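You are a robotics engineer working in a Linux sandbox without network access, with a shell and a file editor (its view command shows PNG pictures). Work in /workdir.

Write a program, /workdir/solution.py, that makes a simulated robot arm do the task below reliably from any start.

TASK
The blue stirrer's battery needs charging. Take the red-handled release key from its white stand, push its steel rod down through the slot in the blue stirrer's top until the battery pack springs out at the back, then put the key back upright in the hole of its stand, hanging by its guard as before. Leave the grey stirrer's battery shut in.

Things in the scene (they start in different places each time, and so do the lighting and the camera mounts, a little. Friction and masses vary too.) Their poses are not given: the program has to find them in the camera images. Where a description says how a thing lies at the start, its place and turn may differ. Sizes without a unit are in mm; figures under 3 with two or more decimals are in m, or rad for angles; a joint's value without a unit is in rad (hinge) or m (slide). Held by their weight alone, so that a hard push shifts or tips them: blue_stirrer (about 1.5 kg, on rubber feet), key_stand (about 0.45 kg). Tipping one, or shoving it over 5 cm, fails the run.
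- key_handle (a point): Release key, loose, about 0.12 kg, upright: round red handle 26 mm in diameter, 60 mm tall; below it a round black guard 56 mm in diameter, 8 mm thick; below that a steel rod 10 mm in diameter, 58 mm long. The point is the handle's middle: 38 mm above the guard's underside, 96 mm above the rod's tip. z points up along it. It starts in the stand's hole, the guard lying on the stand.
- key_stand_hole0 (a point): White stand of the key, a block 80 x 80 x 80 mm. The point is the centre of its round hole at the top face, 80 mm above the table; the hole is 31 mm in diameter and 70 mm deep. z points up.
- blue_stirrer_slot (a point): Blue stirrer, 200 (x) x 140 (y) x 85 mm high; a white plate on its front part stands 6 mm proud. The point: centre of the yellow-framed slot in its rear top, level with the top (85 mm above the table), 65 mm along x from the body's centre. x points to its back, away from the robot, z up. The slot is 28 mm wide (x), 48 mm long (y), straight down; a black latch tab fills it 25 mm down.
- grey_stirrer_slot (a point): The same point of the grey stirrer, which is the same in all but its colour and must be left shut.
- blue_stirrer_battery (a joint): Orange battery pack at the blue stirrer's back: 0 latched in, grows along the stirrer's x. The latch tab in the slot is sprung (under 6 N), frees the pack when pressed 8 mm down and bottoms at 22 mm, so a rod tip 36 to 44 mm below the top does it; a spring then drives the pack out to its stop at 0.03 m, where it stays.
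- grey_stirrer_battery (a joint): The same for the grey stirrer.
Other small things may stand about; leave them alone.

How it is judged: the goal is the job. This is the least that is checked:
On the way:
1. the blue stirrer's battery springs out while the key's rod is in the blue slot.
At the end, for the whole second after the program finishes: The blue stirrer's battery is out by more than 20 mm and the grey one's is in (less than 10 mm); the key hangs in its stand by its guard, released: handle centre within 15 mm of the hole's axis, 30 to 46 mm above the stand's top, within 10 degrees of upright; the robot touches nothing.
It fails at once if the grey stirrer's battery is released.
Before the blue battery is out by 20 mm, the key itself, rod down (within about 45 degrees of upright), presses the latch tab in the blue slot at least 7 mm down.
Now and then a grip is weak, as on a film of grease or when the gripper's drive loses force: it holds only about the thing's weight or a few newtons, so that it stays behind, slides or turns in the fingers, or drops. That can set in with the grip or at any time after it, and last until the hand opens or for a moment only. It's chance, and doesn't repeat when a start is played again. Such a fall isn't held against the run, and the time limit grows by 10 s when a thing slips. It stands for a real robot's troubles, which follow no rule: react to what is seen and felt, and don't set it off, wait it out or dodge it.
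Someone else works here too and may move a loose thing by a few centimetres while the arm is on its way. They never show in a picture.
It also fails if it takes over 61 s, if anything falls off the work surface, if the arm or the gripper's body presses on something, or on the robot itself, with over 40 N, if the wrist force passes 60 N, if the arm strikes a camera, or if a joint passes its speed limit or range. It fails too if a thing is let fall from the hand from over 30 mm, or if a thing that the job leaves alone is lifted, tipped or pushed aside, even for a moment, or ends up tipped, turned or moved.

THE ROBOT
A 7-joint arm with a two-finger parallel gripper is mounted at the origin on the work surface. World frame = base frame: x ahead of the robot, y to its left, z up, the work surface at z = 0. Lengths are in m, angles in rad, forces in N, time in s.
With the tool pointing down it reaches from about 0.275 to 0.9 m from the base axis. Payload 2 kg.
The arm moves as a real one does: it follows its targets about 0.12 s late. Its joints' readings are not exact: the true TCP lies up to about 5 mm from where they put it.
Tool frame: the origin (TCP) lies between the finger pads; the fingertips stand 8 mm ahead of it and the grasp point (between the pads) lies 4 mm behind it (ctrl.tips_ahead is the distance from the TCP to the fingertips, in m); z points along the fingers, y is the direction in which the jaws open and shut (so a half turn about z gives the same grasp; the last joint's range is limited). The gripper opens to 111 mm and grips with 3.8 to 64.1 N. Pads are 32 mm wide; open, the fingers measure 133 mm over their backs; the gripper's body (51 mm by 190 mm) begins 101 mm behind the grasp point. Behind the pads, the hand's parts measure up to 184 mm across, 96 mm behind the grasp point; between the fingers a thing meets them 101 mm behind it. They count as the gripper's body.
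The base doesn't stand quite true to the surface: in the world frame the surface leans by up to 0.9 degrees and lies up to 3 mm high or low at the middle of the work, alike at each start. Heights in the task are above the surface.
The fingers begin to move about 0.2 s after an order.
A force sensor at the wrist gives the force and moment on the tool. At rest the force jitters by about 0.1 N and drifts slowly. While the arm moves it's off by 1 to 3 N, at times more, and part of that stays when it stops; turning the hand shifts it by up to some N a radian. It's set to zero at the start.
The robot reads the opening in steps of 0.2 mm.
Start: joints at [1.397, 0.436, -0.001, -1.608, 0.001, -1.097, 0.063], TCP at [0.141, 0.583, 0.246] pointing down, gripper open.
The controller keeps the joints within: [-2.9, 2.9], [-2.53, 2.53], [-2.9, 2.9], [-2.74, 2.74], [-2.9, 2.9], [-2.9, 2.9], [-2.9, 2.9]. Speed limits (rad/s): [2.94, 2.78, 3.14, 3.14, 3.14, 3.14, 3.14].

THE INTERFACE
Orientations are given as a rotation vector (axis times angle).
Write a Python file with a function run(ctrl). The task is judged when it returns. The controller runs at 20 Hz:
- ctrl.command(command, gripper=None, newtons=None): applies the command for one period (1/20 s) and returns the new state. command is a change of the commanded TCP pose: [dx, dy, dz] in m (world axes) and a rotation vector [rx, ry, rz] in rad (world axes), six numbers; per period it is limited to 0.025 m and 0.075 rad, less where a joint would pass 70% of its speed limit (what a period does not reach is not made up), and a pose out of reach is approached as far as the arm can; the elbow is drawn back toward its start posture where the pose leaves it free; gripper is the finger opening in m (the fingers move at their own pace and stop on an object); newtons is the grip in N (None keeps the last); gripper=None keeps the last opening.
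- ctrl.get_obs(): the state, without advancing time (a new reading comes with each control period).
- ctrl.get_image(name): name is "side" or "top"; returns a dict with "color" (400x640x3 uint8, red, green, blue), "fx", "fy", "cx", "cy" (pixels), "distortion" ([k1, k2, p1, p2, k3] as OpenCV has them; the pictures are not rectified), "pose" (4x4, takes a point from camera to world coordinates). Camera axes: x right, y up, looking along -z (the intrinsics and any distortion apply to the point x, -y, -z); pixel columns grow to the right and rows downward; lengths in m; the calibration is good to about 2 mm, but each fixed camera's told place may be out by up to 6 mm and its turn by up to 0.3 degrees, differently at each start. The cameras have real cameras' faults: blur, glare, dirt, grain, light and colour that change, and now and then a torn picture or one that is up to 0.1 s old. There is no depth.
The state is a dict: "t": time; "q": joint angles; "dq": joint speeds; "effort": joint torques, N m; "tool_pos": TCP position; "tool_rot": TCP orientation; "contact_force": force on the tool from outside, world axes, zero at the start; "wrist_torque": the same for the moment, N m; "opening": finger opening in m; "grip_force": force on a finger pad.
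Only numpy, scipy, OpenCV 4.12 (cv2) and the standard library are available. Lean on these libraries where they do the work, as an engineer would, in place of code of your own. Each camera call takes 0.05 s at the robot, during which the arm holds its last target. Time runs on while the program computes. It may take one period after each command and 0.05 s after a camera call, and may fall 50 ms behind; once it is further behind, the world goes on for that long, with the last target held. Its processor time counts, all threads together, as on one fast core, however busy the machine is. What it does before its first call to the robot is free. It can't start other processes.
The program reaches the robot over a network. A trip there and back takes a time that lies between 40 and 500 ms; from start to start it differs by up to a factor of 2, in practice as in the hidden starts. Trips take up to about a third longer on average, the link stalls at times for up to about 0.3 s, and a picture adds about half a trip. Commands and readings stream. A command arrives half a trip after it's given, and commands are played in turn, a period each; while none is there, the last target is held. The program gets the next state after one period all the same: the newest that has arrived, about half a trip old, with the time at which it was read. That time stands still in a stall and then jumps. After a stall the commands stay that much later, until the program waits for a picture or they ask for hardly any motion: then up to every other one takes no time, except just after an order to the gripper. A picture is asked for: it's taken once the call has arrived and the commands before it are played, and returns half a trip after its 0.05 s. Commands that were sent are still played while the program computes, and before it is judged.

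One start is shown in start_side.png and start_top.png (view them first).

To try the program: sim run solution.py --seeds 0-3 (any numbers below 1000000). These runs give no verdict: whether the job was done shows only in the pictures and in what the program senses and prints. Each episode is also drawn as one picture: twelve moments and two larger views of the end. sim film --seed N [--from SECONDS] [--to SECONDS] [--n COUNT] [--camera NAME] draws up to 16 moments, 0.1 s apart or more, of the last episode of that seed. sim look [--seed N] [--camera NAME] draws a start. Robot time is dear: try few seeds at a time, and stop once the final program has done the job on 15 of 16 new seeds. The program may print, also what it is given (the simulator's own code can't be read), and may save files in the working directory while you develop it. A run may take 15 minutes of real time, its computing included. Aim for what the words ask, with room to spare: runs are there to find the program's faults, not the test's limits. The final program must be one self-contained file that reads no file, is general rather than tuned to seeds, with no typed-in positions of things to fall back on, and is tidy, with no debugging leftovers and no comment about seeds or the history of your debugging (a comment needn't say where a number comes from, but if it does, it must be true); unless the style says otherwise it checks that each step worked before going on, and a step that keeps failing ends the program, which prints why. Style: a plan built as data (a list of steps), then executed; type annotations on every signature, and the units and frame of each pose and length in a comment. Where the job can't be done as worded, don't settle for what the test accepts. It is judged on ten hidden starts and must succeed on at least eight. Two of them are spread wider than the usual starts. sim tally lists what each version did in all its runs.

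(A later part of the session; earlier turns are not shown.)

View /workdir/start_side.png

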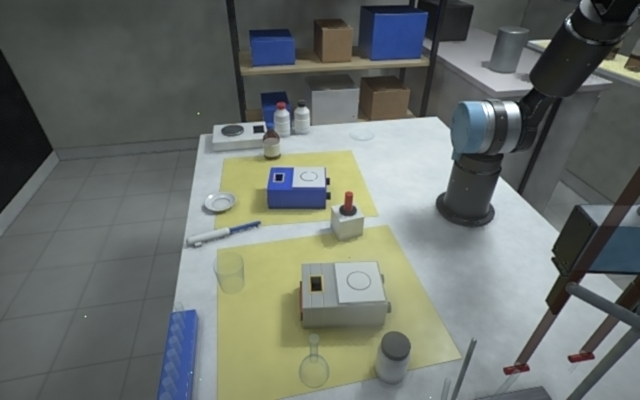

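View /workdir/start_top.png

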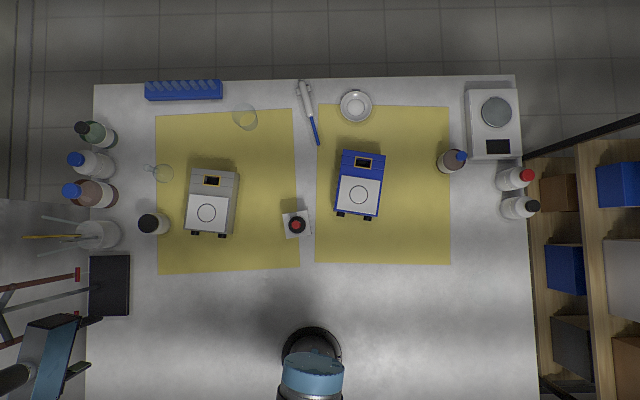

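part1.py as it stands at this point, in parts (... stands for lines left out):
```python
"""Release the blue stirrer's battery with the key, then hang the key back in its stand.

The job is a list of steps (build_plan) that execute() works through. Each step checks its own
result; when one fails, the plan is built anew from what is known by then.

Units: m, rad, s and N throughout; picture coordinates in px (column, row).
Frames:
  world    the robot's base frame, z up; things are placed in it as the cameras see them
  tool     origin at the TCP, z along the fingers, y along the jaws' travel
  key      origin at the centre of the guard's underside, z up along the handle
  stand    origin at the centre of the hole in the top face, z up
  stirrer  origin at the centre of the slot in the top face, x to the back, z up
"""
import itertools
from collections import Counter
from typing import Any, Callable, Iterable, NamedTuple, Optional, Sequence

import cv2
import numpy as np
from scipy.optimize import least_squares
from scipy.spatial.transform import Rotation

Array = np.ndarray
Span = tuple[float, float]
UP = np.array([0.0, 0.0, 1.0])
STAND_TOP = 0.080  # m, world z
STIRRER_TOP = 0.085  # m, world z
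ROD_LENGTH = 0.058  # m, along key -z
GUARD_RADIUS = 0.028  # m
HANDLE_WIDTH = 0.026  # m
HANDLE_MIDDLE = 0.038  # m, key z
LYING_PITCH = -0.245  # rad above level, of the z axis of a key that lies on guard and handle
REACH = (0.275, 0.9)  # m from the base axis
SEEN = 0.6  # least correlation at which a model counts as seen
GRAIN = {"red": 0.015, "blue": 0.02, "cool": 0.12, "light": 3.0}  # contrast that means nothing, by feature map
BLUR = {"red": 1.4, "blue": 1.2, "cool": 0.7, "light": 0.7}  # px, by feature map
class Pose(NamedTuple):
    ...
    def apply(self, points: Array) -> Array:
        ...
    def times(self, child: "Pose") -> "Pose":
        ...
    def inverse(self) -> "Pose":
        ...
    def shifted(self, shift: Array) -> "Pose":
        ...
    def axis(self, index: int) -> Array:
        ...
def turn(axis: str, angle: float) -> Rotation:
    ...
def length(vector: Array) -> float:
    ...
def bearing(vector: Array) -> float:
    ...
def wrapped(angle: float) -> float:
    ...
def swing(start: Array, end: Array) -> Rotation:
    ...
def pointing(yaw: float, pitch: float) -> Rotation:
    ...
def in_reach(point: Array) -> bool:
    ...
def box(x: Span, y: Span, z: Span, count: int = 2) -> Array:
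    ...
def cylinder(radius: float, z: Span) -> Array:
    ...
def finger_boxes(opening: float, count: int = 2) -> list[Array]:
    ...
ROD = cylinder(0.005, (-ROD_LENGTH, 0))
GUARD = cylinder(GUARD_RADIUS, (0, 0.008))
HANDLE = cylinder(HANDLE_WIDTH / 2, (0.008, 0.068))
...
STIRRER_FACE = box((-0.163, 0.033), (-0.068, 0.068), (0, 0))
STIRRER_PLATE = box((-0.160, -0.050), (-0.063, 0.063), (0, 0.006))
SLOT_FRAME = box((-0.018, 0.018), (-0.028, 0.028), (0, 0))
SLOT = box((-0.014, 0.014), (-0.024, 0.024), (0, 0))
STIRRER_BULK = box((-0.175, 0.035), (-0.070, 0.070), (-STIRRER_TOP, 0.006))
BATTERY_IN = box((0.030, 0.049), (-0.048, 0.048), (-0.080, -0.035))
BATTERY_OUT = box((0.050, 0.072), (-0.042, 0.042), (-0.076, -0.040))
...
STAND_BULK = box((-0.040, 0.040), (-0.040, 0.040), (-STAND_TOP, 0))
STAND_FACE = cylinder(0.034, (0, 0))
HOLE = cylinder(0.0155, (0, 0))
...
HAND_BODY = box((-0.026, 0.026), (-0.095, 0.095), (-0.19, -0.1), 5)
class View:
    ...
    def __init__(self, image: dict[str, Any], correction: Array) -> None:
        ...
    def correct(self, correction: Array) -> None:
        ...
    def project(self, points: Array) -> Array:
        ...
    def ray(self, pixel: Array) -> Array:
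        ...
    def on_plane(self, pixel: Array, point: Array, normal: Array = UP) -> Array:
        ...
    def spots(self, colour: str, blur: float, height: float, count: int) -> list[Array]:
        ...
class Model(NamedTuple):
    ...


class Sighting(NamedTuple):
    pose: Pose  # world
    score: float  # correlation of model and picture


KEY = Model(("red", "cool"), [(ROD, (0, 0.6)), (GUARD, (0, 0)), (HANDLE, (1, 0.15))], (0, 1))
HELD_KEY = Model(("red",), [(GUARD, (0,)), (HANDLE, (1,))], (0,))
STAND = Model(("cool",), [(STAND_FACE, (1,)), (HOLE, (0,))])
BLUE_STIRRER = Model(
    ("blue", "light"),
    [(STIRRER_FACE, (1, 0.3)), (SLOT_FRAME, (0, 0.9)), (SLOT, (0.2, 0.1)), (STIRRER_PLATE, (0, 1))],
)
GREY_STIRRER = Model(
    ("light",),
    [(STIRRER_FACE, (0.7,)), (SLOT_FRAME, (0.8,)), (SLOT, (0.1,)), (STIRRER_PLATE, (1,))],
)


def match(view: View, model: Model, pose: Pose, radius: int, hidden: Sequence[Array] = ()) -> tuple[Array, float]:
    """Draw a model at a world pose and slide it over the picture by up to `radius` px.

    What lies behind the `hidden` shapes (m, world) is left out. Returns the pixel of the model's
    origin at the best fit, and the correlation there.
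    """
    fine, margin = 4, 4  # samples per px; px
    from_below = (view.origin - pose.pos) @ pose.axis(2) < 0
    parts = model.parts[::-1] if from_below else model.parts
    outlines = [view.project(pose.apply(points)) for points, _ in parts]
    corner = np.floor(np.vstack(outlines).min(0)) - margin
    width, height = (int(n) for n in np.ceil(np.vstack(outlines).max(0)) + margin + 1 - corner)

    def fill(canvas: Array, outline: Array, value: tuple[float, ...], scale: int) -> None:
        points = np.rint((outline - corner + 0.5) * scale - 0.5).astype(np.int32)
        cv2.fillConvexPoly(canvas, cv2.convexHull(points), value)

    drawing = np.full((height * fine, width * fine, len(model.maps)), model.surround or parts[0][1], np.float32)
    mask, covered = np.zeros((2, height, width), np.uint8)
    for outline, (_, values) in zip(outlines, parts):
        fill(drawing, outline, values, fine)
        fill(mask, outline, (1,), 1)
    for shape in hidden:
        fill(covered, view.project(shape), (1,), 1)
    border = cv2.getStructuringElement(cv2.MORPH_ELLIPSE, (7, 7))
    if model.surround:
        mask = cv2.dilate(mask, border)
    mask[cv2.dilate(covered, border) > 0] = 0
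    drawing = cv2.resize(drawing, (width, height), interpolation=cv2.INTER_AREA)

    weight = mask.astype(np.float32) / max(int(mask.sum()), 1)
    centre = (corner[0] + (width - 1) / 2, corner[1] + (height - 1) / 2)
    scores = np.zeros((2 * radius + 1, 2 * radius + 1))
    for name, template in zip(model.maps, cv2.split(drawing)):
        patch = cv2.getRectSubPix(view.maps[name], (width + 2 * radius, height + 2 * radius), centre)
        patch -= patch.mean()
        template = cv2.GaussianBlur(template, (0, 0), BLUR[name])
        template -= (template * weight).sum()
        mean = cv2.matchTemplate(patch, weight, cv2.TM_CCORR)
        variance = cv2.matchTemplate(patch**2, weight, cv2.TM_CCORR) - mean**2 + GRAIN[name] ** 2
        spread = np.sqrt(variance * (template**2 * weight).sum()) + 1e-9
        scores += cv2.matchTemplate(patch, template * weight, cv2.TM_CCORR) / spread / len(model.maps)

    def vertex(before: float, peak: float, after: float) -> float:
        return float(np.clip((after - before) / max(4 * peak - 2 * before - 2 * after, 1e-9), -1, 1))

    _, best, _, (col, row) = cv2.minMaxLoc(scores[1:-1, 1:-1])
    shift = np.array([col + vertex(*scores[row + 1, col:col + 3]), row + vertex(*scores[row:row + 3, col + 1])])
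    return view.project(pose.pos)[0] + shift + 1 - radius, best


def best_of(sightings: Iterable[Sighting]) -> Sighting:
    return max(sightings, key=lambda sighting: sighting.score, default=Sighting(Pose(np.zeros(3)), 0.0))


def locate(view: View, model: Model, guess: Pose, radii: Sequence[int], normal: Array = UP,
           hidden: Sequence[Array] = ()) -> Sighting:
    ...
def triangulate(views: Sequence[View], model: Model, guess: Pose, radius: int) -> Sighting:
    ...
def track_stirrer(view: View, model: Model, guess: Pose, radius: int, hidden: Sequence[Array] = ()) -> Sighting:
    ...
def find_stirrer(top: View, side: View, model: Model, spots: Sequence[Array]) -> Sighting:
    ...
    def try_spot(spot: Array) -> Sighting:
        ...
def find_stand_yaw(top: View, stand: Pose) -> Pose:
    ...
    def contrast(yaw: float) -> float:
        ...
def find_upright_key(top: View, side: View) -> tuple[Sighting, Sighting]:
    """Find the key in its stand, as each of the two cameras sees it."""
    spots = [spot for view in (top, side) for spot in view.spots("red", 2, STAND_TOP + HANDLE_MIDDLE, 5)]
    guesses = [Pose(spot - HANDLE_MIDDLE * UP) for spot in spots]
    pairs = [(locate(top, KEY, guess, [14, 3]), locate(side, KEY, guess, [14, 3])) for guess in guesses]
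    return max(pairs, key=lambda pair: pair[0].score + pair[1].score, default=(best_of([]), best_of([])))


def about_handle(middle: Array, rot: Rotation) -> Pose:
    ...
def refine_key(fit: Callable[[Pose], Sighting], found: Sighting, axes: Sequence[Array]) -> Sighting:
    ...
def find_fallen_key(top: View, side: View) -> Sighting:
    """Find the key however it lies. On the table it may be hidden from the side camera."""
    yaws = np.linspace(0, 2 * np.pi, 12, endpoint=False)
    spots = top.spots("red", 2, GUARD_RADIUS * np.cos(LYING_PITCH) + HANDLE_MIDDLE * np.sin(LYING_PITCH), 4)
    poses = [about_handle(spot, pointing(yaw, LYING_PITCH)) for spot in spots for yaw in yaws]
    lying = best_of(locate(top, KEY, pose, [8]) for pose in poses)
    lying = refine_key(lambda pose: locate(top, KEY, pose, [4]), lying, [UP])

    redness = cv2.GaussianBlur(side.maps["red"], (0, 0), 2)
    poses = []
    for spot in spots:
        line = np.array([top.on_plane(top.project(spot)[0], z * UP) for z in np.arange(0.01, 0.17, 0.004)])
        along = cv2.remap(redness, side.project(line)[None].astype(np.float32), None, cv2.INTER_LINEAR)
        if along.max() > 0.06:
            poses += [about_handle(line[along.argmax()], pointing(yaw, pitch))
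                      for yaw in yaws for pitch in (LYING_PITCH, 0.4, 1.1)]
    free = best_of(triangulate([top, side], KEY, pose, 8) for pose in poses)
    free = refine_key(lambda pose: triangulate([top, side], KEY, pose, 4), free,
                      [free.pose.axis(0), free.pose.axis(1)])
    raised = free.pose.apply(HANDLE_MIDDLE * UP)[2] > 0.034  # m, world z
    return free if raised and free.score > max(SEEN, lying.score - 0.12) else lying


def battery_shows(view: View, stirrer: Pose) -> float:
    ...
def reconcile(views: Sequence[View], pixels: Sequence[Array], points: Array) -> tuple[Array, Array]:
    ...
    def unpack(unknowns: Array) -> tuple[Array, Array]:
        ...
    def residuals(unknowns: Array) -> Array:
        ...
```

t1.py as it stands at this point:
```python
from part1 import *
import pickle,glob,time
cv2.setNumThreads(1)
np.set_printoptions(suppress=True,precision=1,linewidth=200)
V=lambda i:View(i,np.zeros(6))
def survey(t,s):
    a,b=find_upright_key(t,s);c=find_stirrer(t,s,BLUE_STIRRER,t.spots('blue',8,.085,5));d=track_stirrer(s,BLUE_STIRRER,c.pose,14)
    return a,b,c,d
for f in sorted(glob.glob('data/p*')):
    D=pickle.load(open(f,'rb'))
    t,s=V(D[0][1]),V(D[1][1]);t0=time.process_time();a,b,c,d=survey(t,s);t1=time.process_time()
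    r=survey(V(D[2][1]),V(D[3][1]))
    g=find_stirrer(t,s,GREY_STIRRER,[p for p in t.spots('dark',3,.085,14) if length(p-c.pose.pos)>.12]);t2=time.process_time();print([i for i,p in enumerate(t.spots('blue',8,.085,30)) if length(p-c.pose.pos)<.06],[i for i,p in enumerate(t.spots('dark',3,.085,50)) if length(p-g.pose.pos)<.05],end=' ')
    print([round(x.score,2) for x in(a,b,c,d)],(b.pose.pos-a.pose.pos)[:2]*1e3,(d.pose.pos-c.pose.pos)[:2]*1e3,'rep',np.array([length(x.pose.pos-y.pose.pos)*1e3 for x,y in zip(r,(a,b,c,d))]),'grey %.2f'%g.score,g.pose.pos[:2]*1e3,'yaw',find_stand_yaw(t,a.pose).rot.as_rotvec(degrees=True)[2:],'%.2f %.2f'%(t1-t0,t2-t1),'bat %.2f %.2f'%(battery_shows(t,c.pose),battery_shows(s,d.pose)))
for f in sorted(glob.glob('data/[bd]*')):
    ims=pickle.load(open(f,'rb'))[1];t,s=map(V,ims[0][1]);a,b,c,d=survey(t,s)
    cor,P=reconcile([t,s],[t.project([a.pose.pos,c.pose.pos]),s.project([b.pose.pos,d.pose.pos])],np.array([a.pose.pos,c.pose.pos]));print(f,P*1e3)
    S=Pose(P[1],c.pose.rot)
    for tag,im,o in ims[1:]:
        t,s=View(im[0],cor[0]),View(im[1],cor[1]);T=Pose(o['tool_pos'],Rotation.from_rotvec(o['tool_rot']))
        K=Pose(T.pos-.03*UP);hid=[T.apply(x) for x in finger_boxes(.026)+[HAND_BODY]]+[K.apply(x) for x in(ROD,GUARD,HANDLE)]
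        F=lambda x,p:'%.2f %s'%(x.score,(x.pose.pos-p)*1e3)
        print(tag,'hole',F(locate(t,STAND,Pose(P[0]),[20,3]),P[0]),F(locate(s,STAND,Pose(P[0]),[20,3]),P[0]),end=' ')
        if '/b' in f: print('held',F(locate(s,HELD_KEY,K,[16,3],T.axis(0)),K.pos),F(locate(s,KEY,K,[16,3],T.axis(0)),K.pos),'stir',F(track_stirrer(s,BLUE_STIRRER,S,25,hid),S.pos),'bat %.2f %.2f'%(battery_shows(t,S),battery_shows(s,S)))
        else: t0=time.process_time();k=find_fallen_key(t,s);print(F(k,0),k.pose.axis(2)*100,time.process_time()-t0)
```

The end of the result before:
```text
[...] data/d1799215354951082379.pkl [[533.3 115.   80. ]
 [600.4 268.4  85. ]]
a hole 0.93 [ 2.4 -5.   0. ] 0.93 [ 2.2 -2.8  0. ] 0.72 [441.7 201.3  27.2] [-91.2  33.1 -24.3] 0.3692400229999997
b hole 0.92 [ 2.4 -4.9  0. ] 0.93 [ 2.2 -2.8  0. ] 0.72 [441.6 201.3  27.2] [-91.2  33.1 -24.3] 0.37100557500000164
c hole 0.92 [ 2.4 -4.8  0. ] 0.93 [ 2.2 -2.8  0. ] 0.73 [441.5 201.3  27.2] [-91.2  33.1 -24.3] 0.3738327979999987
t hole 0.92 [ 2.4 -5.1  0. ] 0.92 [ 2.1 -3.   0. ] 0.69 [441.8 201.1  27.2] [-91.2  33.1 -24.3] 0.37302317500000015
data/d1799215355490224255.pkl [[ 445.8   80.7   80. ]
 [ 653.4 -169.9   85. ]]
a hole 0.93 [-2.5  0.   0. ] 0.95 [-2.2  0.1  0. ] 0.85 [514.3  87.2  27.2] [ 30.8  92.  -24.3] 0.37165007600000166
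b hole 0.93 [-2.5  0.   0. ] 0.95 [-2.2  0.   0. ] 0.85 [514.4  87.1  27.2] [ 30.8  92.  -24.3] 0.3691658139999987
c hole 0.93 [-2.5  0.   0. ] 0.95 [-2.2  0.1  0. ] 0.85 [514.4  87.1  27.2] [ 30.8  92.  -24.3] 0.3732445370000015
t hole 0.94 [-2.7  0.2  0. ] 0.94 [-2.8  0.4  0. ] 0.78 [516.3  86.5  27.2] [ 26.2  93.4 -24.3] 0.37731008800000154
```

```bash
cd /workdir; cat > part2.py <<'E'


# ------------------------------------------------------------------------------------ motion

PERIOD = 0.05  # s
GRIP = 14.0  # N; firm against the latch, yet the key gives way in a collision
POINT_DOWN = turn("x", np.pi)
JOINT_LIMITS = np.array([2.9, 2.53, 2.9, 2.74, 2.9, 2.9, 2.9])  # rad
# Each joint's axis, and the link that follows it (m, that joint's frame), fitted to the arm's readings.
JOINT_AXES = np.array([(0, 0, 1), (0, 1, 0), (0, 0, 1), (0, -1, 0), (0, 0, 1), (0, -1, 0), (0, 0, 1)], float)
LINKS = np.array([(0, 0, 0.3076), (0, 0.09, 0.5282), (0, 0, 0), (0, -0.078, 0.4222), (0, 0, 0),
                  (0, -0.05, 0.3472), (0, 0, 0)])


class StepFailed(Exception):
    """A step did not get its result."""


class KeyLost(StepFailed):
    """The fingers have closed on nothing."""


def path(start: Pose, goal: Pose, shares: Array) -> list[Pose]:
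    """Tool poses (world) at `shares` of a straight move that turns the way the last joint allows."""

    def coordinates(pose: Pose) -> Array:
        lean = swing(-UP, pose.axis(2))
        heading = bearing(lean.inv().apply(pose.axis(0)))
        return np.r_[pose.pos, lean.as_rotvec(), bearing(pose.pos) + wrapped(heading - bearing(pose.pos))]

    rows = np.outer(1 - shares, coordinates(start)) + np.outer(shares, coordinates(goal))
    rots = Rotation.from_rotvec(rows[:, 3:6]) * Rotation.from_rotvec(rows[:, 6:] * UP) * POINT_DOWN
    return [Pose(row[:3], rot) for row, rot in zip(rows, rots)]


def kinematics(joints: Array) -> tuple[Pose, Array]:
    """The tool's pose (world) and its Jacobian at some joint angles (rad)."""
    pos, rot, origins, axes = np.zeros(3), np.eye(3), [], []
    for angle, axis, link in zip(joints, JOINT_AXES, LINKS):
        origins.append(pos)
        axes.append(rot @ axis)
        rot = rot @ cv2.Rodrigues(angle * axis)[0]
        pos = pos + rot @ link
    jacobian = np.hstack([np.cross(axes, pos - origins), axes]).T
    return Pose(pos, Rotation.from_matrix(rot * [-1, -1, 1])), jacobian


def pose_change(start: Pose, goal: Pose) -> Array:
    """Shift (m) and rotation vector (rad) between two poses, world axes."""
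    return np.r_[goal.pos - start.pos, (goal.rot * start.rot.inv()).as_rotvec()]


class Arm:
    """Smooth and force-guarded moves over the delayed link. Poses are the tool's, in the world."""

    def __init__(self, ctrl: Any) -> None:
        self.ctrl = ctrl
        self.offset = np.zeros(3)  # m, world: where the cameras see the tool, less where the joints put it
        self.home = self.target = self.tool
        self.posture = np.array(self.state["q"])  # rad
        self.carrying = False
        self.periods = 0

    @property
    def state(self) -> dict[str, Any]:
        return self.ctrl.get_obs()

    @property
    def tool(self) -> Pose:
        state = self.state
        return Pose(state["tool_pos"] + self.offset, Rotation.from_rotvec(state["tool_rot"]))

    @property
    def force(self) -> Array:
        return np.array(self.state["contact_force"])

    def calibrate(self, error: Array) -> None:
        """Take note that the tool is seen `error` (m, world) away from where it was thought to be."""
        self.offset = self.offset + error
        self.target = self.target.shifted(error)

    def send(self, target: Pose, opening: Optional[float] = None) -> None:
        """Command a pose, and perhaps a finger opening (m), for one period."""
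        state = self.ctrl.command(pose_change(self.target, target), gripper=opening,
                                  newtons=None if opening is None else GRIP)
        self.target = target
        self.periods += 1
        if self.carrying and state["opening"] < 0.6 * HANDLE_WIDTH:
            self.carrying = False
            raise KeyLost("the key slipped out of the fingers")

    def settle(self) -> bool:
        """Wait for the arm to stop; if that is short of the target, take its pose as the target."""
        moving_at = self.state["t"]
        for _ in range(60):
            state = self.state
            error = pose_change(self.tool, self.target)
            if length(error[:3]) < 0.0012 and length(error[3:]) < 0.01:
                return True
            if np.abs(state["dq"]).max() > 0.02:
                moving_at = state["t"]
            if state["t"] - moving_at > 0.8:
                break
            self.send(self.target)
        self.target = self.tool
        return False

    def glide(self, goal: Pose, speed: float, limit: float = 20.0) -> None:
        """Send a smooth move at a mean `speed` (m/s); back out if the force changes by `limit` (N)."""
        probe = path(self.target, goal, np.linspace(0, 1, 5))
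        angle = sum(length(pose_change(*pair)[3:]) for pair in itertools.pairwise(probe))
        distance = length(goal.pos - self.target.pos)
        count = int(max(distance / speed, angle / 0.85, np.sqrt(distance / speed * 1.2)) / PERIOD) + 1
        poses = path(self.target, goal, (1 - np.cos(np.linspace(0, np.pi, count + 1))) / 2)
        free = self.force
        for index, pose in enumerate(poses[1:], 1):
            self.send(pose)
            if length(self.force) - length(free) > limit:
                for earlier in reversed(poses[max(index - 14, 0):index]):
                    self.send(earlier)
                self.settle()
                raise StepFailed("the hand ran into something")

    def move(self, *waypoints: Pose, speed: float = 0.28) -> None:
        """Go through waypoints at a mean `speed` (m/s) and wait until the last is reached."""
        for waypoint in waypoints[:-1]:
            self.glide(waypoint, speed)
        for _ in range(3):
            self.glide(waypoints[-1], speed)
            if self.settle():
                return
        raise StepFailed("the arm can't reach its goal")

    def feed(self, direction: Array, stages: Sequence[tuple[float, float, float]]) -> float:
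        """Advance along a unit direction (world) until something resists.

        A stage is (distance from the start in m, speed in m/s, force limit in N). The target leads
        the measured pose by no more than a fixed time's travel, which bounds the force of a contact
        however slow the link is. Returns the distance (m) that was left at a contact, or 0.
        """
        start, free, sent = self.target, self.force, 0.0
        total = max(stages[-1][0], 0.0)
        deadline = self.state["t"] + 12.0
        while self.state["t"] < deadline:
            done = float((self.tool.pos - start.pos) @ direction)
            limit = next((stage for stage in stages if done < stage[0]), stages[-1])[2]
            if length(self.force - free) > limit:
                while sent > done - 0.0005:
                    sent = max(sent - 0.02, done - 0.0005)
                    self.send(start.shifted(sent * direction))
                return max(total - done, 1e-4)
            if sent >= total and done > total - 0.0013:
                return 0.0
            end, speed, _ = next((stage for stage in stages if sent < stage[0]), stages[-1])
            sent = max(sent, min(sent + speed * PERIOD, end, done + 0.45 * speed))
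            self.send(start.shifted(sent * direction))
        raise StepFailed("the arm doesn't advance")

    def open(self, opening: float, wait: bool = True) -> None:
        """Set the fingers to an opening (m)."""
        self.carrying = False
        self.send(self.target, opening)
        for _ in range(50):
            if not wait or abs(self.state["opening"] - opening) < 0.004:
                return
            self.send(self.target)
        raise StepFailed("the fingers don't open")

    def close(self) -> None:
        """Close the fingers, and check that they hold something as thick as the handle."""
        self.send(self.target, 0.0)
        openings = [self.state["opening"]]
        while len(openings) < 40 and not (openings[-1] < openings[0] - 0.004 and np.ptp(openings[-4:]) < 0.0005
                                          and (self.state["grip_force"] > 0 or openings[-1] < 0.003)):
            self.send(self.target)
            openings.append(self.state["opening"])
        if abs(openings[-1] - HANDLE_WIDTH) > 0.005:
            raise KeyLost(f"the fingers closed to {openings[-1] * 1000:.0f} mm, not on the handle")
        self.carrying = True

    def can_follow(self, waypoints: Sequence[Pose]) -> bool:
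        """Whether a model of the arm gets through the waypoints smoothly and within its range."""
        joints = np.array(self.state["q"])
        for start, goal in itertools.pairwise([self.target, *waypoints]):
            for pose in path(start, goal, np.r_[np.linspace(0, 1, 30), 1]):
                reached, jacobian = kinematics(joints)
                inverse = jacobian.T @ np.linalg.inv(jacobian @ jacobian.T + 1e-4 * np.eye(6))
                pull = 0.1 * (self.posture - joints) * [0, 0, 1, 0, 0, 0, 0]
                step = pull + inverse @ (pose_change(reached, pose) - jacobian @ pull)
                joints += step
                if np.abs(step).max() > 0.3 or np.any(np.abs(joints) > JOINT_LIMITS - 0.12):
                    return False
            if length(kinematics(joints)[0].pos - goal.pos) > 0.002:
                return False
        return True


# ------------------------------------------------------------------------- what the job knows

TRAVEL_HEIGHT = 0.25  # m, world z of the TCP on long moves
ROD_CLEARANCE = 0.032  # m, from the rod's tip down to the hole or slot that it hovers over
GRASP_HEIGHT = 0.028  # m, key z of the TCP; the fingertips stay 12 mm above the guard
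WIDE = 0.100  # m, finger opening around the key in its stand
MOVED = 0.005  # m; a larger change in a sighting is no longer taken for noise
SLID = 0.0035  # m; the same for the key's height in the fingers


class KeyIs(Enum):
    IN_STAND = auto()
    HELD = auto()  # in the hand, fit for work
    POORLY_HELD = auto()  # in the hand at a known pose, but in need of a fresh grip
    ASKEW = auto()  # in the hand at an unknown pose
    FALLEN = auto()  # seen lying somewhere
    LOST = auto()


class Job:
    """The robot, and all that is known of the scene."""

    stand: Pose  # world
    blue: Pose  # world, the blue stirrer
    key: Pose  # world; counts while the key isn't in the hand
    hold: Pose  # the key in the tool frame; counts while it is
    first_views: list[View]  # top and side, before anything has moved

    def __init__(self, ctrl: Any) -> None:
        self.ctrl = ctrl
        self.arm = Arm(ctrl)
        self.corrections = {"top": np.zeros(6), "side": np.zeros(6)}  # see View.correct
        self.key_is: Optional[KeyIs] = None
        self.battery_out = False
        self.press_depth = 0.040  # m, of the rod's tip below the stirrer's top
        self.latest: dict[str, tuple[int, View]] = {}

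    def look(self, camera: str, fresh: bool = False) -> View:
        """A picture; unless `fresh`, the last one serves if the arm has had no command since."""
        if fresh or camera not in self.latest or self.latest[camera][0] != self.arm.periods:
            self.latest[camera] = self.arm.periods, View(self.ctrl.get_image(camera), self.corrections[camera])
        return self.latest[camera][1]

    def watch(self, camera: str, find: Callable[[View], Sighting], expected: Pose,
              least: float = SEEN, tolerance: float = MOVED) -> Optional[Pose]:
        """A thing's world pose, or None if unseen. Over `tolerance` (m) from `expected`, two pictures must agree."""
        known, unseen = [expected], 0
        for attempt in range(4):
            pose, score = find(self.look(camera, fresh=attempt > 0))
            if score < least:
                unseen += 1
                if unseen == 2:
                    break
            elif any(length(pose.pos - other.pos) < tolerance for other in known):
                return pose
            else:
                known.append(pose)
        return None

    def held_key(self) -> Pose:
        """World pose of the key in the hand."""
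        return self.arm.tool.times(self.hold)

    def facing(self, point: Array, tilt: float = 0.0) -> Rotation:
        """The tool orientation at `point` (m, world) that lets the side camera see between the fingers.

        The vertical lies at `tilt` (rad) from tool -z toward tool x. A hand that leans far leans
        away from the camera.
        """
        heading = bearing(self.first_views[1].origin - point) + (np.pi if tilt < -0.4 else 0.0)
        return Rotation.from_euler("ZY", [heading, -tilt]) * POINT_DOWN


def tilt_of(hold: Pose) -> float:
    """Angle (rad) of a held key's z axis from tool -z toward tool x."""
    axis = hold.axis(2)
    return float(np.arctan2(axis[0], -axis[2]))


def at_height(pose: Pose, height: float) -> Pose:
    """A world pose moved vertically to `height` (m, world z)."""
    return pose.shifted((height - pose.pos[2]) * UP)


def tool_over(job: Job, hold: Pose, opening: Pose) -> Pose:
    """The tool pose (world) that has a key (tool frame) upright above a hole or slot (world)."""
    rot = job.facing(opening.pos, tilt_of(hold))
    return Pose(opening.pos + (ROD_CLEARANCE + ROD_LENGTH) * UP - rot.apply(hold.pos), rot)


def travel(job: Job, goal: Pose, height: float = TRAVEL_HEIGHT, speed: float = 0.28) -> None:
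    """Move the tool to `goal` (world) at `speed` (m/s); any long way is made at `height` (m, world z)."""
    if length((goal.pos - job.arm.target.pos)[:2]) < 0.06:
        height = goal.pos[2]
    start = at_height(job.arm.target, max(height, job.arm.target.pos[2]))
    job.arm.move(start, at_height(goal, height), goal, speed=speed)


def carry_over(job: Job, opening: Pose) -> None:
    goal = tool_over(job, job.hold, opening)
    travel(job, goal, goal.pos[2], speed=0.2)


def uncover(job: Job, thing: Pose) -> None:
    """Swing the arm out of the top camera's view of a thing (world)."""
    angle = bearing(thing.pos) + (-0.7 if bearing(thing.pos) > 0.2 else 0.55)
    spot = turn("z", angle).apply([0.5, 0, 0.29])  # m, world
    travel(job, Pose(spot, job.arm.target.rot), spot[2])


def see_key_in_stand(job: Job, expected: Pose) -> bool:
    """Update the key's pose if it hangs near `expected` (world); a stand that moved took it along."""
    seen = job.watch("side", partial(locate, model=KEY, guess=expected, radii=[28, 3]), expected, 0.7)
    if seen is None:
        return False
    if length(seen.pos - job.stand.pos) > 0.013:
        job.stand = Pose(seen.pos)
    job.key = seen
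    return True


def see_stand(job: Job, camera: str) -> bool:
    """Update the empty stand's pose. The side camera, less exact here, only tells of a move."""
    find = partial(locate, model=STAND, guess=job.stand, radii=[22, 3])
    seen = job.watch(camera, find, job.stand, 0.82 if camera == "top" else 0.7)
    if seen is not None and (camera == "top" or length(seen.pos - job.stand.pos) > MOVED):
        job.stand = seen
    return seen is not None


def see_stirrer(job: Job, camera: str) -> bool:
    """Update the blue stirrer's pose if it has moved."""
    hidden = [job.arm.tool.apply(shape) for shape in (HAND_BODY, *finger_boxes(HANDLE_WIDTH))]
    if job.arm.carrying:
        hidden += [job.held_key().apply(shape) for shape in (ROD, GUARD, HANDLE)]
    find = partial(track_stirrer, model=BLUE_STIRRER, guess=job.blue, radius=30, hidden=hidden)
    seen = job.watch(camera, find, job.blue, 0.75)
    if seen is not None and length(seen.pos - job.blue.pos) > 0.003:
        job.blue = seen
    return seen is not None


def see_held_key(job: Job, model: Model, expected: Pose) -> Pose:
    """World pose of the key between the fingers, which can't have moved toward the side camera."""
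    normal = np.cross(job.arm.tool.axis(1), UP)
    find = partial(locate, model=model, guess=expected, radii=[20, 3], normal=normal)
    seen = job.watch("side", find, expected, tolerance=SLID)
    if seen is None or abs((seen.pos - expected.pos) @ job.arm.tool.axis(1)) > 0.015:
        job.key_is = KeyIs.ASKEW
        raise StepFailed("the key isn't seen upright between the fingers")
    return seen


def check_hold(job: Job) -> float:
    """Update the key's pose in the hand; returns how far it has slid up (m, world z)."""
    expected = job.held_key()
    seen = see_held_key(job, KEY, expected)
    if abs(seen.pos[2] - expected.pos[2]) < SLID:
        seen = at_height(seen, expected.pos[2])
    job.hold = job.arm.tool.inverse().times(seen)
    return float(seen.pos[2] - expected.pos[2])


def aim(job: Job, opening: Callable[[Job], Pose], see: Callable[[Job, str], bool]) -> None:
    """Bring the rod's tip over a hole or slot, following it if it's been moved."""
    for _ in range(4):
        carry_over(job, opening(job))
        if not see(job, "side"):
            uncover(job, opening(job))
            if not see(job, "top"):
                raise StepFailed("neither camera sees the opening")
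            carry_over(job, opening(job))
        check_hold(job)
        if length(tool_over(job, job.hold, opening(job)).pos - job.arm.target.pos) < 0.008:
            carry_over(job, opening(job))
            return
    raise StepFailed("the key doesn't stay over the opening")


def insert(job: Job, opening: Pose, stages: Sequence[tuple[float, float, float]]) -> float:
    """Lower the rod into a hole or slot (world), creeping past its rim.

    A stage is (depth of the tip in m, speed in m/s, force limit in N). Returns as Arm.feed does.
    """
    above = job.arm.target.times(job.hold).pos[2] - ROD_LENGTH - opening.pos[2]  # m
    stages = [(-0.008, 0.05, 6.0), (0.007, 0.008, 6.0), *stages]
    return job.arm.feed(-UP, [(above + depth, speed, limit) for depth, speed, limit in stages])


def battery_seen(job: Job, *cameras: str) -> bool:
    return any(battery_shows(job.look(camera), job.blue) > 0.25 for camera in cameras)


def clearance(points: Array, obstacles: Sequence[tuple[Pose, Array]]) -> float:
    """Least signed distance (m) from points (m, world) to boxes, given as world pose and corners."""
    least = np.inf
    for pose, corners in obstacles:
        beyond = np.abs((points - pose.pos) @ pose.rot.as_matrix() - corners.mean(0)) - np.ptp(corners, axis=0) / 2
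        least = min(least, beyond.max(1).min())
    return float(least)


def rescue_grasps(key: Pose, obstacles: Sequence[tuple[Pose, Array]]) -> list[tuple[Pose, float]]:
    """Tool poses (world) and finger openings (m) for a fallen key, best first.

    The hand comes in from the handle's end, so that it stays above the key once that is upright.
    """
    axis = key.axis(2)
    level = pointing(bearing(axis), np.arcsin(axis[2]))  # its x axis points down, its y axis is level
    ranked = []
    for tilt, roll, along in itertools.product((0.0, 0.5, 0.8, 1.1, 1.25, 1.4), (0.0, -0.25, 0.25, -0.5, 0.5),
                                               (0.038, 0.048)):  # rad, rad, m of key z
        rot = level * Rotation.from_euler("ZY", [roll, -tilt]) * POINT_DOWN
        grasp = Pose(key.apply(along * UP) + rot.apply(0.004 * UP), rot)
        lean = np.arccos(-grasp.axis(2)[2])
        for opening in (0.070, 0.056, 0.046, 0.038):
            fingers = np.vstack(finger_boxes(opening, 5))
            rise = max(0.002 - grasp.apply(fingers)[:, 2].min(), 0.0)  # m, to clear the table
            lifted = grasp.shifted(rise * UP)
            room = clearance(lifted.apply(np.vstack([fingers, HAND_BODY])), obstacles)
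            if lean < 0.9 and rise < 0.010 and room > -0.006:
                cost = (200 * max(0.010 - room, 0) + 100 * rise + 15 * (0.070 - opening) + 10 * along
                        + lean**2 + abs(roll) + 0.3 * tilt + 2 * max(tilt - 1.1, 0))
                ranked.append((cost, lifted, opening))
    return [(grasp, opening) for _, grasp, opening in sorted(ranked, key=itemgetter(0))]


def showing_pose(job: Job, hold: Pose) -> Pose:
    """A tool pose (world) at which both cameras see a held key (tool frame) and the stand."""
    spot = at_height(job.stand, TRAVEL_HEIGHT).pos - job.facing(job.stand.pos).apply([0.07, 0, 0])
    tilt = tilt_of(hold)
    return Pose(spot, job.facing(spot, min(tilt, -0.8) if tilt < -0.4 else max(tilt, 0.8)))


# ------------------------------------------------------------------------------------- steps


def survey(job: Job) -> None:
    """Find the key and the blue stirrer, and bring the two cameras to agree on them."""
    top, side = views = [job.look(camera, fresh=True) for camera in ("top", "side")]
    keys = find_upright_key(top, side)
    blue = find_stirrer(top, side, BLUE_STIRRER, top.spots("blue", 8, STIRRER_TOP, 5))
    stirrers = blue, track_stirrer(side, BLUE_STIRRER, blue.pose, 14)
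    for name, (above, aside) in (("key", keys), ("blue stirrer", stirrers)):
        if min(above.score, aside.score) < 0.5 or length(above.pose.pos - aside.pose.pos) > 0.04:
            raise StepFailed(f"the cameras don't both see the {name}")
    points = [np.array([key.pose.pos, stirrer.pose.pos]) for key, stirrer in zip(keys, stirrers)]
    pixels = [view.project(seen) for view, seen in zip(views, points)]
    corrections, (key_pos, slot_pos) = reconcile(views, pixels, points[0])
    key, slot = Pose(key_pos), Pose(slot_pos, blue.pose.rot)
    for camera, view, correction in zip(("top", "side"), views, corrections):
        view.correct(correction)
        job.corrections[camera] = correction
        again = job.look(camera, fresh=True)
        for model, pose in ((KEY, key), (BLUE_STIRRER, slot)):
            if length(locate(again, model, pose, [8]).pose.pos - pose.pos) > 0.004:
                raise StepFailed("two pictures of the scene differ")
    job.first_views, job.key, job.stand, job.blue = views, key, key, slot
    job.key_is = KeyIs.IN_STAND


def reach_for_key(job: Job) -> None:
    """Hover over the key, look for it and for the fingers, and lower them around the handle."""
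    arm = job.arm
    arm.open(WIDE, wait=False)
    hover = (GRASP_HEIGHT + 0.07) * UP  # m, key frame
    travel(job, Pose(job.key.pos + hover, job.facing(job.key.pos)))
    if not see_key_in_stand(job, job.key):
        raise KeyLost("the key is no longer seen in its stand")
    fingers = locate(job.look("side"), open_fingers(arm.state["opening"]), arm.tool, [8, 3], arm.tool.axis(0))
    if fingers.score > 0.45:
        arm.calibrate(arm.tool.axis(1) * ((fingers.pose.pos - arm.tool.pos) @ arm.tool.axis(1)))
    aimed = job.key
    above = Pose(aimed.pos + hover, job.facing(aimed.pos))
    arm.move(above)
    blocked = arm.feed(-UP, [(0.060, 0.07, 8.0), (0.070, 0.03, 8.0)])
    if blocked or not see_key_in_stand(job, aimed) or length(job.key.pos - aimed.pos) > 0.008:
        arm.move(above)
        raise StepFailed("the handle isn't midway between the fingers")
    job.key = aimed


def take_key(job: Job) -> None:
    """Grip the handle, lift the rod out of the hole, and see that the key came along."""
    job.arm.close()
    job.hold = job.arm.tool.inverse().times(job.key)
    job.key_is = KeyIs.HELD
    carry_over(job, job.key)
    if abs(check_hold(job)) > MOVED or job.arm.state["grip_force"] < GRIP / 2:
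        job.key_is = KeyIs.POORLY_HELD
        raise StepFailed("the grip is weak")


def aim_at_slot(job: Job) -> None:
    aim(job, attrgetter("blue"), see_stirrer)


def press_latch(job: Job) -> None:
    """Push the tab down, making up for any sliding in the fingers, and draw the rod out again."""
    # Against the dark slot only the handle's colour shows, so its sightings are compared among themselves.
    handle = locate(job.look("side"), HANDLE_ONLY, job.held_key(), [6, 3], job.arm.tool.axis(0))
    bias = handle.pose.pos - job.held_key().pos  # m, world
    for _ in range(3):
        left = insert(job, job.blue, [(0.032, 0.022, 12.0), (job.press_depth, 0.008, 12.0)])
        if left > 0.012:
            job.key_is = KeyIs.ASKEW
            carry_over(job, job.blue)
            raise StepFailed("the rod is blocked above the latch")
        job.battery_out = battery_seen(job, "side")
        expected = job.held_key().shifted(bias)
        slide = see_held_key(job, HANDLE_ONLY, expected).pos[2] - expected.pos[2]  # m
        if abs(slide) > SLID:
            job.hold = job.arm.tool.inverse().times(job.held_key().shifted(slide * UP))
        if job.battery_out or slide < SLID:
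            break
    see_stand(job, "top")
    carry_over(job, job.blue)


def confirm_battery(job: Job) -> None:
    """Look for a battery that the side camera didn't show; if it's still in, press deeper next time."""
    carry_over(job, job.stand)
    if not battery_seen(job, "top"):
        uncover(job, job.blue)
        see_stirrer(job, "top")
        if not battery_seen(job, "top", "side"):
            job.press_depth += 0.004
            raise StepFailed("the battery hasn't come out")
    job.battery_out = True


def aim_at_stand(job: Job) -> None:
    aim(job, attrgetter("stand"), see_stand)


def seat_key(job: Job) -> None:
    """Lower the rod into the hole until the guard lies on the stand."""
    creep = 0.004 if job.key_is is KeyIs.HELD else 0.007  # m
    for _ in range(2):
        left = insert(job, job.stand, [(ROD_LENGTH - creep, 0.035, 7.0), (ROD_LENGTH + 0.002, 0.004, 4.0)])
        check_hold(job)
        if job.held_key().pos[2] - STAND_TOP < 0.008:
            return
        if left:
            break
    job.key_is = KeyIs.ASKEW
    carry_over(job, job.stand)
    raise StepFailed("the guard doesn't come down on the stand")


def release_key(job: Job) -> None:
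    """Let go, draw the hand clear, and see that the key hangs in the stand."""
    placed = Pose(at_height(job.held_key(), STAND_TOP).pos)
    job.key_is = KeyIs.LOST
    job.arm.open(WIDE)
    job.arm.move(job.arm.target.shifted(0.09 * UP))
    if not see_key_in_stand(job, placed):
        raise StepFailed("the key isn't seen hanging in its stand")
    job.key_is = KeyIs.IN_STAND


def find_lost_key(job: Job) -> None:
    """Look for the key in its stand and then, with the arm out of the way, everywhere."""
    arm = job.arm
    arm.open(max(arm.state["opening"], 0.046))
    arm.move(at_height(arm.target, TRAVEL_HEIGHT))
    if see_key_in_stand(job, job.stand):
        job.key_is = KeyIs.IN_STAND
        return
    travel(job, arm.home)
    above, aside = find_upright_key(job.look("top"), job.look("side"))
    if min(above.score, aside.score) > 0.7 and length(above.pose.pos - aside.pose.pos) < MOVED:
        job.key, job.stand, job.key_is = above.pose, above.pose, KeyIs.IN_STAND
        return
    see_stand(job, "top")
    see_stirrer(job, "top")
    seen = job.watch("top", partial(find_fallen_key, side=job.look("side")), arm.tool, 0.5)
    if seen is None:
        raise StepFailed("the key isn't seen lying still within reach")
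    job.key, job.key_is = seen, KeyIs.FALLEN


def pick_up_fallen_key(job: Job) -> None:
    """Grip the fallen key in a way that clears the things around and lets the arm stand it up."""
    arm, (top, side) = job.arm, job.first_views
    key_at_start = find_upright_key(top, side)[0].pose
    spots = [spot for spot in top.spots("dark", 3, STIRRER_TOP, 8)
             if length(spot - job.blue.pos) > 0.12 and length(spot - key_at_start.pos) > 0.08]
    grey = find_stirrer(top, side, GREY_STIRRER, spots).pose
    obstacles = [(job.blue, STIRRER_BULK), (job.blue, BATTERY_OUT), (grey, STIRRER_BULK),
                 (find_stand_yaw(job.look("top"), job.stand), STAND_BULK)]
    for (grasp, opening), flip in itertools.product(rescue_grasps(job.key, obstacles)[:30], (np.pi, 0.0)):
        grasp = Pose(grasp.pos, grasp.rot * turn("z", flip))
        hold = grasp.inverse().times(job.key)
        before = grasp.shifted(-0.11 * grasp.axis(2))
        if arm.can_follow([at_height(before, TRAVEL_HEIGHT), before, grasp, at_height(grasp, TRAVEL_HEIGHT),
                           showing_pose(job, hold), tool_over(job, hold, job.stand.shifted(-0.09 * UP))]):
            break
    else:
        raise StepFailed("the key lies where the hand can't get at it")
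    job.key_is = KeyIs.LOST
    arm.open(opening, wait=False)
    arm.move(at_height(before, TRAVEL_HEIGHT))
    arm.move(before)
    if arm.feed(grasp.axis(2), [(0.098, 0.04, 7.0), (0.110, 0.008, 6.0)]) > 0.014:
        arm.move(before)
        raise StepFailed("the fingers are blocked on the way to the key")
    arm.close()
    job.hold, job.key_is = arm.tool.inverse().times(job.key), KeyIs.ASKEW


def measure_hold(job: Job) -> None:
    """Show the key to both cameras to learn how it sits in the fingers."""
    travel(job, showing_pose(job, job.hold))
    views = [job.look("top"), job.look("side")]
    guess, jaws = job.held_key(), job.arm.tool.axis(1)
    poses = [about_handle(guess.apply(HANDLE_MIDDLE * UP), Rotation.from_rotvec(angle * jaws) * guess.rot)
             for angle in np.linspace(-1.2, 1.2, 9)]
    rough = best_of(triangulate(views, KEY, pose, 16) for pose in poses)
    found = refine_key(partial(triangulate, views, KEY, radius=4), rough, [jaws])
    if found.score < 0.5:
        raise StepFailed("the key isn't seen in the hand")
    job.hold = job.arm.tool.inverse().times(found.pose)
    job.key_is = KeyIs.HELD if abs(tilt_of(job.hold)) < 0.3 else KeyIs.POORLY_HELD
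    see_stand(job, "top")


# -------------------------------------------------------------------------------------- plan

TRIES = 4  # failures of one step that end the program


class Step(NamedTuple):
    name: str
    action: Callable[[Job], None]
    key_is: Optional[KeyIs]  # the step is due only in this state; None is before the survey
    battery_in: bool = False  # if set, it's due only while the battery is in


def build_plan() -> list[Step]:
    def hang_up(state: KeyIs) -> list[Step]:
        return [
            Step("aim at the stand", aim_at_stand, state),
            Step("seat the key", seat_key, state),
            Step("release the key", release_key, state),
        ]

    recovery = [
        Step("find the lost key", find_lost_key, KeyIs.LOST),
        Step("pick up the fallen key", pick_up_fallen_key, KeyIs.FALLEN),
        Step("measure the key in the hand", measure_hold, KeyIs.ASKEW),
        *hang_up(KeyIs.POORLY_HELD),
    ]
    work = [
        Step("reach for the key", reach_for_key, KeyIs.IN_STAND, battery_in=True),
        Step("take the key", take_key, KeyIs.IN_STAND, battery_in=True),
        Step("aim at the slot", aim_at_slot, KeyIs.HELD, battery_in=True),
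        Step("press the latch", press_latch, KeyIs.HELD, battery_in=True),
        Step("confirm the battery", confirm_battery, KeyIs.HELD, battery_in=True),
        *hang_up(KeyIs.HELD),
    ]
    return [Step("survey the scene", survey, None), *recovery, *work]


def execute(plan: list[Step], job: Job) -> None:
    """Do the steps that are due, in order. After a failure, go through the plan again from the top."""
    failures: Counter[str] = Counter()
    pending = list(plan)
    while pending:
        step = pending.pop(0)
        if step.key_is is not job.key_is or (step.battery_in and job.battery_out):
            continue
        try:
            step.action(job)
        except StepFailed as failure:
            if isinstance(failure, KeyLost):
                job.key_is = KeyIs.LOST
            failures[step.name] += 1
            if failures[step.name] == TRIES:
                print(f"Stopped: '{step.name}' failed {TRIES} times: {failure}.")
                return
            print(f"{job.arm.state['t']:.1f} s: '{step.name}' failed: {failure}.")
            pending = list(plan)
    print("Done: the blue battery is out and the key hangs in its stand.")


def run(ctrl: Any) -> None:
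    cv2.setNumThreads(1)
    execute(build_plan(), Job(ctrl))
E
python3 - <<'E'
s=open('part1.py').read()
s=s.replace("from typing","from enum import Enum, auto\nfrom functools import partial\nfrom operator import attrgetter, itemgetter\nfrom typing")
s=s.replace("when one fails, the plan is built anew from what is known by then.","when one fails, the plan is gone through again with what is known by then.")
s=s.replace("HELD_KEY","HANDLE_ONLY").replace("key=lambda sighting: sighting.score",'key=attrgetter("score")')
s=s.replace("lambda pose: locate(top, KEY, pose, [4])","partial(locate, top, KEY, radii=[4])").replace("lambda pose: triangulate([top, side], KEY, pose, 4)","partial(triangulate, [top, side], KEY, radius=4)")
s=s.replace("    return max(pairs, key=lambda pair: pair[0].score + pair[1].score, default=(best_of([]), best_of([])))","    return pairs[np.argmax([above.score + aside.score for above, aside in pairs])] if pairs else (UNSEEN, UNSEEN)")
s=s.replace("default=Sighting(Pose(np.zeros(3)), 0.0))","default=UNSEEN)").replace('\nKEY = Model','\nUNSEEN = Sighting(Pose(np.zeros(3)), 0.0)\nKEY = Model')
s=s.replace('''def match(view''','''def open_fingers(opening: float) -> Model:
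    """The fingers' dark backs (m, tool frame) at an opening (m)."""
    back = box((-0.014, 0.014), (opening / 2 + 0.004, opening / 2 + 0.011), (-0.070, 0.008))
    return Model(("cool",), [(back, (0,)), (back * [1, -1, 1], (0,))], (1,))


def match(view''')
open('solution.py','w').write(s+open('part2.py').read())
E
mkdir -p old; mv part1.py part2.py old/; sed -i 's/from part1/from solution/; s/HELD_KEY/HANDLE_ONLY/' t1.py
cat > harness.txt <<'E'

# ---- test harness
import pickle as _pk, time as _tm
np.set_printoptions(suppress=True,precision=1,linewidth=200)
_run=run;_bp=build_plan;_w=Job.watch;_cur=['',0,None];_ims=[];_log=[]
def _watch(self,camera,find,expected,*a,**k):
    def f(v):
        s=find(v);m=[n for n in('KEY','STAND','BLUE_STIRRER','HANDLE_ONLY') if globals()[n] is find.keywords.get('model')]
        print(f"[{camera[0]} {m[0][:4] if m else 'fall'} {s.score:.2f} {(s.pose.pos-expected.pos*bool(m))*1e3}]",end='');return s
    return _w(self,camera,f,expected,*a,**k)
Job.watch=_watch
def build_plan():
    def wrap(s):
        def a(job):
            _cur[:]=s.name,0,job;print(f"{job.arm.state['t']:.1f} {s.name} ",end='');n=len(_log)
            try:s.action(job)
            finally:
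                x=''
                if 'reach' in s.name:x=job.arm.offset*1e3
                if 'survey' in s.name and job.key_is:x=(job.key.pos*1e3,job.blue.pos*1e3)
                if s.name[:4] in('meas','pick') :x=(job.hold.pos*1e3,round(tilt_of(job.hold),2),job.key.axis(2),job.arm.state['q'])
                print(' F%.0f'%max([0]+[length(l[1]['contact_force']) for l in _log[n:]]),x)
        return s._replace(action=a)
    return [wrap(s) for s in _bp()]
class _C:
    def __init__(s,c):s.c=c;s.get_obs=c.get_obs;s.n=None;s.rng=np.random.default_rng(_tm.time_ns())
    def get_image(s,n):
        i=s.c.get_image(n);_ims.append((_cur[0],n,i,s.c.get_obs()));return i
    def command(s,d,gripper=None,newtons=None):
        _cur[1]+=1;j=_cur[2]
        if DROP and s.n is None and _cur[0]==DROP[0] and _cur[1]==DROP[1]:s.n=0;gripper=.03
        elif s.n is not None:
            s.n+=1
            if s.n==7:gripper=0.
        o=s.c.command(d,gripper=gripper,newtons=newtons);_log.append((_cur[0],o,j.held_key().pos[2] if j.arm.carrying else 0));return o
def run(ctrl):
    try:_run(_C(ctrl))
    finally:
        j=_cur[2];n='%d_%d'%tuple(_ims[0][2]['pose'][:2,3]*1e4);print('saved',n)
        _pk.dump((_log,_ims,j.corrections,tuple(j.blue),tuple(j.stand)),open(f'/workdir/data/r{TAG}_{n}.pkl','wb'))
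E
cat > tr.sh <<'E'
(cat solution.py harness.txt; echo "TAG='$2';DROP=${3:-None}"; echo "$4") > dev.py; sim run dev.py --seeds $1
E
bash tr.sh 6-9 a
```

```text
seed 6: ran (32.19 s, 0.59 s of it while the program computed)
  peaks (forces smoothed over 0.04 s; joint_speed as a share of its limit): {'wrist_N': 15.66, 'joint_speed': 0.32}
  printed:
    0.0 survey the scene  F0 (array([536.5,  72. ,  80. ]), array([485.1, 267.5,  85. ]))
    1.7 reach for the key [s KEY 0.89 [0.4 0.9 0. ]][s KEY 0.90 [0.5 2.2 0. ]] F2 [-3.9  0.6 -0. ]
    8.1 take the key [s KEY 0.83 [-1.8  0.3 -1.5]] F3 
    10.4 aim at the slot [s BLUE 0.95 [ 0.2 -0.6  0. ]][s KEY 0.79 [-0.1  0.   0.5]] F2 
    12.6 press the latch [s HAND 0.90 [ 0.5 -0.1 -1.1]][t STAN 0.87 [-5.3 -2.9  0. ]][t STAN 0.87 [-5.1 -2.7  0. ]] F4 
    20.3 aim at the stand [s STAN 0.89 [2.  4.2 0. ]][s KEY 0.82 [ 1.7 -0.3 -0.9]] F2 
    22.6 seat the key [s KEY 0.79 [-0.5  0.1 -0.6]] F7 
    28.6 release the key [s KEY 0.88 [ 0.6  0.  -0. ]] F10 
    Done: the blue battery is out and the key hangs in its stand.
    saved 4224_-503
seed 7: ran (33.57 s, 0.57 s of it while the program computed)
  peaks (forces smoothed over 0.04 s; joint_speed as a share of its limit): {'wrist_N': 14.49, 'joint_speed': 0.34}
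  printed:
    0.0 survey the scene  F0 (array([533. ,  42.8,  80. ]), array([ 548.8, -199.3,   85. ]))
    1.9 reach for the key [s KEY 0.87 [-0.4 -0.5  0. ]][s KEY 0.86 [ 0.4 -0.7  0. ]] F2 [-2.7  0.4 -0. ]
    8.4 take the key [s KEY 0.78 [ 0.7 -0.1 -3.2]] F3 
    10.7 aim at the slot [s BLUE 0.89 [-0.3  2.7  0. ]][s KEY 0.80 [ 3.1 -0.3 -0.7]] F4 
    13.6 press the latch [s HAND 0.94 [ 0.4 -0.  -2.7]][t STAN 0.94 [ 0.3 -0.4  0. ]] F4 
    20.9 confirm the battery  F2 
    23.1 aim at the stand [s STAN 0.93 [2.2 1.  0. ]][s KEY 0.79 [-3.3  0.5 -3.4]][s KEY 0.80 [-3.3  0.5 -3.5]] F1 
    24.3 seat the key [s KEY 0.79 [-0.7  0.1  0.1]] F7 
    30.1 release the key [s KEY 0.87 [-0.1  0.6 -0. ]] F9 
    Done: the blue battery is out and the key hangs in its stand.
    saved 3822_-455
seed 8: ran (49.18 s, 0.92 s of it while the program computed)
  peaks (forces smoothed over 0.04 s; joint_speed as a share of its limit): {'wrist_N': 41.88, 'joint_speed': 0.65}; upsets: ['blue_stirrer was moved 16 mm at 16.5 s']
  printed:
    0.0 survey the scene  F0 (array([485.6, -73.4,  80. ]), array([517.7, 307.2,  85. ]))
    2.0 reach for the key [s KEY 0.82 [0.5 0.9 0. ]][s KEY 0.82 [0.3 1.4 0. ]] F2 [-4.6  1.  -0. ]
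    9.3 take the key [s KEY 0.75 [ 1.2 -0.3  2.8]] F3 
    12.2 aim at the slot [s BLUE 0.95 [-0.  -0.8  0. ]][s KEY 0.73 [-0.2  0.1  3.3]] F3 
    15.4 press the latch  F26 
    20.0 s: 'press the latch' failed: the rod is blocked above the latch.
    20.0 measure the key in the hand [t STAN 0.87 [-0.1 -1.5  0. ]] F3 (array([ 1.8,  2.3, 11.7]), 0.18, array([0., 0., 1.]), array([-0.7,  0.5,  0. , -1.7,  0.7, -1.4, -2.3]))
    23.7 aim at the slot [s BLUE 0.95 [ 9.1 12.  -0. ]][s BLUE 0.94 [ 9.1 12.3  0. ]][s KEY 0.76 [-1.9  0.6  2.9]][s BLUE 0.95 [ 0.2 -0.5  0. ]][s KEY 0.76 [-1.2  0.3  1. ]] F4 
    29.1 press the latch [s HAND 0.89 [ 0.3 -0.1  0.2]][t STAN 0.95 [-0.2 -0.6  0. ]] F4 
    36.8 confirm the battery  F3 
    39.6 aim at the stand [s STAN 0.97 [ 0.2 -0.2  0. ]][s KEY 0.74 [ 0.2 -0.1  0.3]] F2 
    40.4 seat the key [s KEY 0.76 [ 0.7 -0.1 -1.9]] F37 
    45.5 release the key [s KEY 0.84 [ 0.4 -3.9 -0. ]] F2 
    Done: the blue battery is out and the key hangs in its stand.
    saved 4172_-277
seed 9: stopped at 8.94 s: the program stopped with an error, or used up its computing time (8.94 s, 1.96 s of it while the program computed)
  peaks (forces smoothed over 0.04 s; joint_speed as a share of its limit): {'wrist_N': 0.02, 'joint_speed': 0.0}
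  printed:
    Traceback (most recent call last):
      File "/workdir/dev.py", line 1136, in run
        _pk.dump((_log,_ims,j.corrections,tuple(j.blue),tuple(j.stand)),open(f'/workdir/data/r{TAG}_{n}.pkl','wb'))
                                                ^^^^^^
    AttributeError: 'Job' object has no attribute 'blue'
    0.0 survey the scene  F0 
    2.1 s: 'survey the scene' failed: two pictures of the scene differ.
    2.1 survey the scene  F0 
    4.3 s: 'survey the scene' failed: two pictures of the scene differ.
    4.3 survey the scene  F0 
    6.5 s: 'survey the scene' failed: two pictures of the scene differ.
    6.5 survey the scene  F0 
    Stopped: 'survey the scene' failed 4 times: two pictures of the scene differ.
    saved 3956_-369
seed 6 drawn, picture: /workdir/pics/film_22_6.png
seed 7 drawn, picture: /workdir/pics/film_22_7.png
seed 8 drawn, picture: /workdir/pics/film_22_8.png
4 run
```

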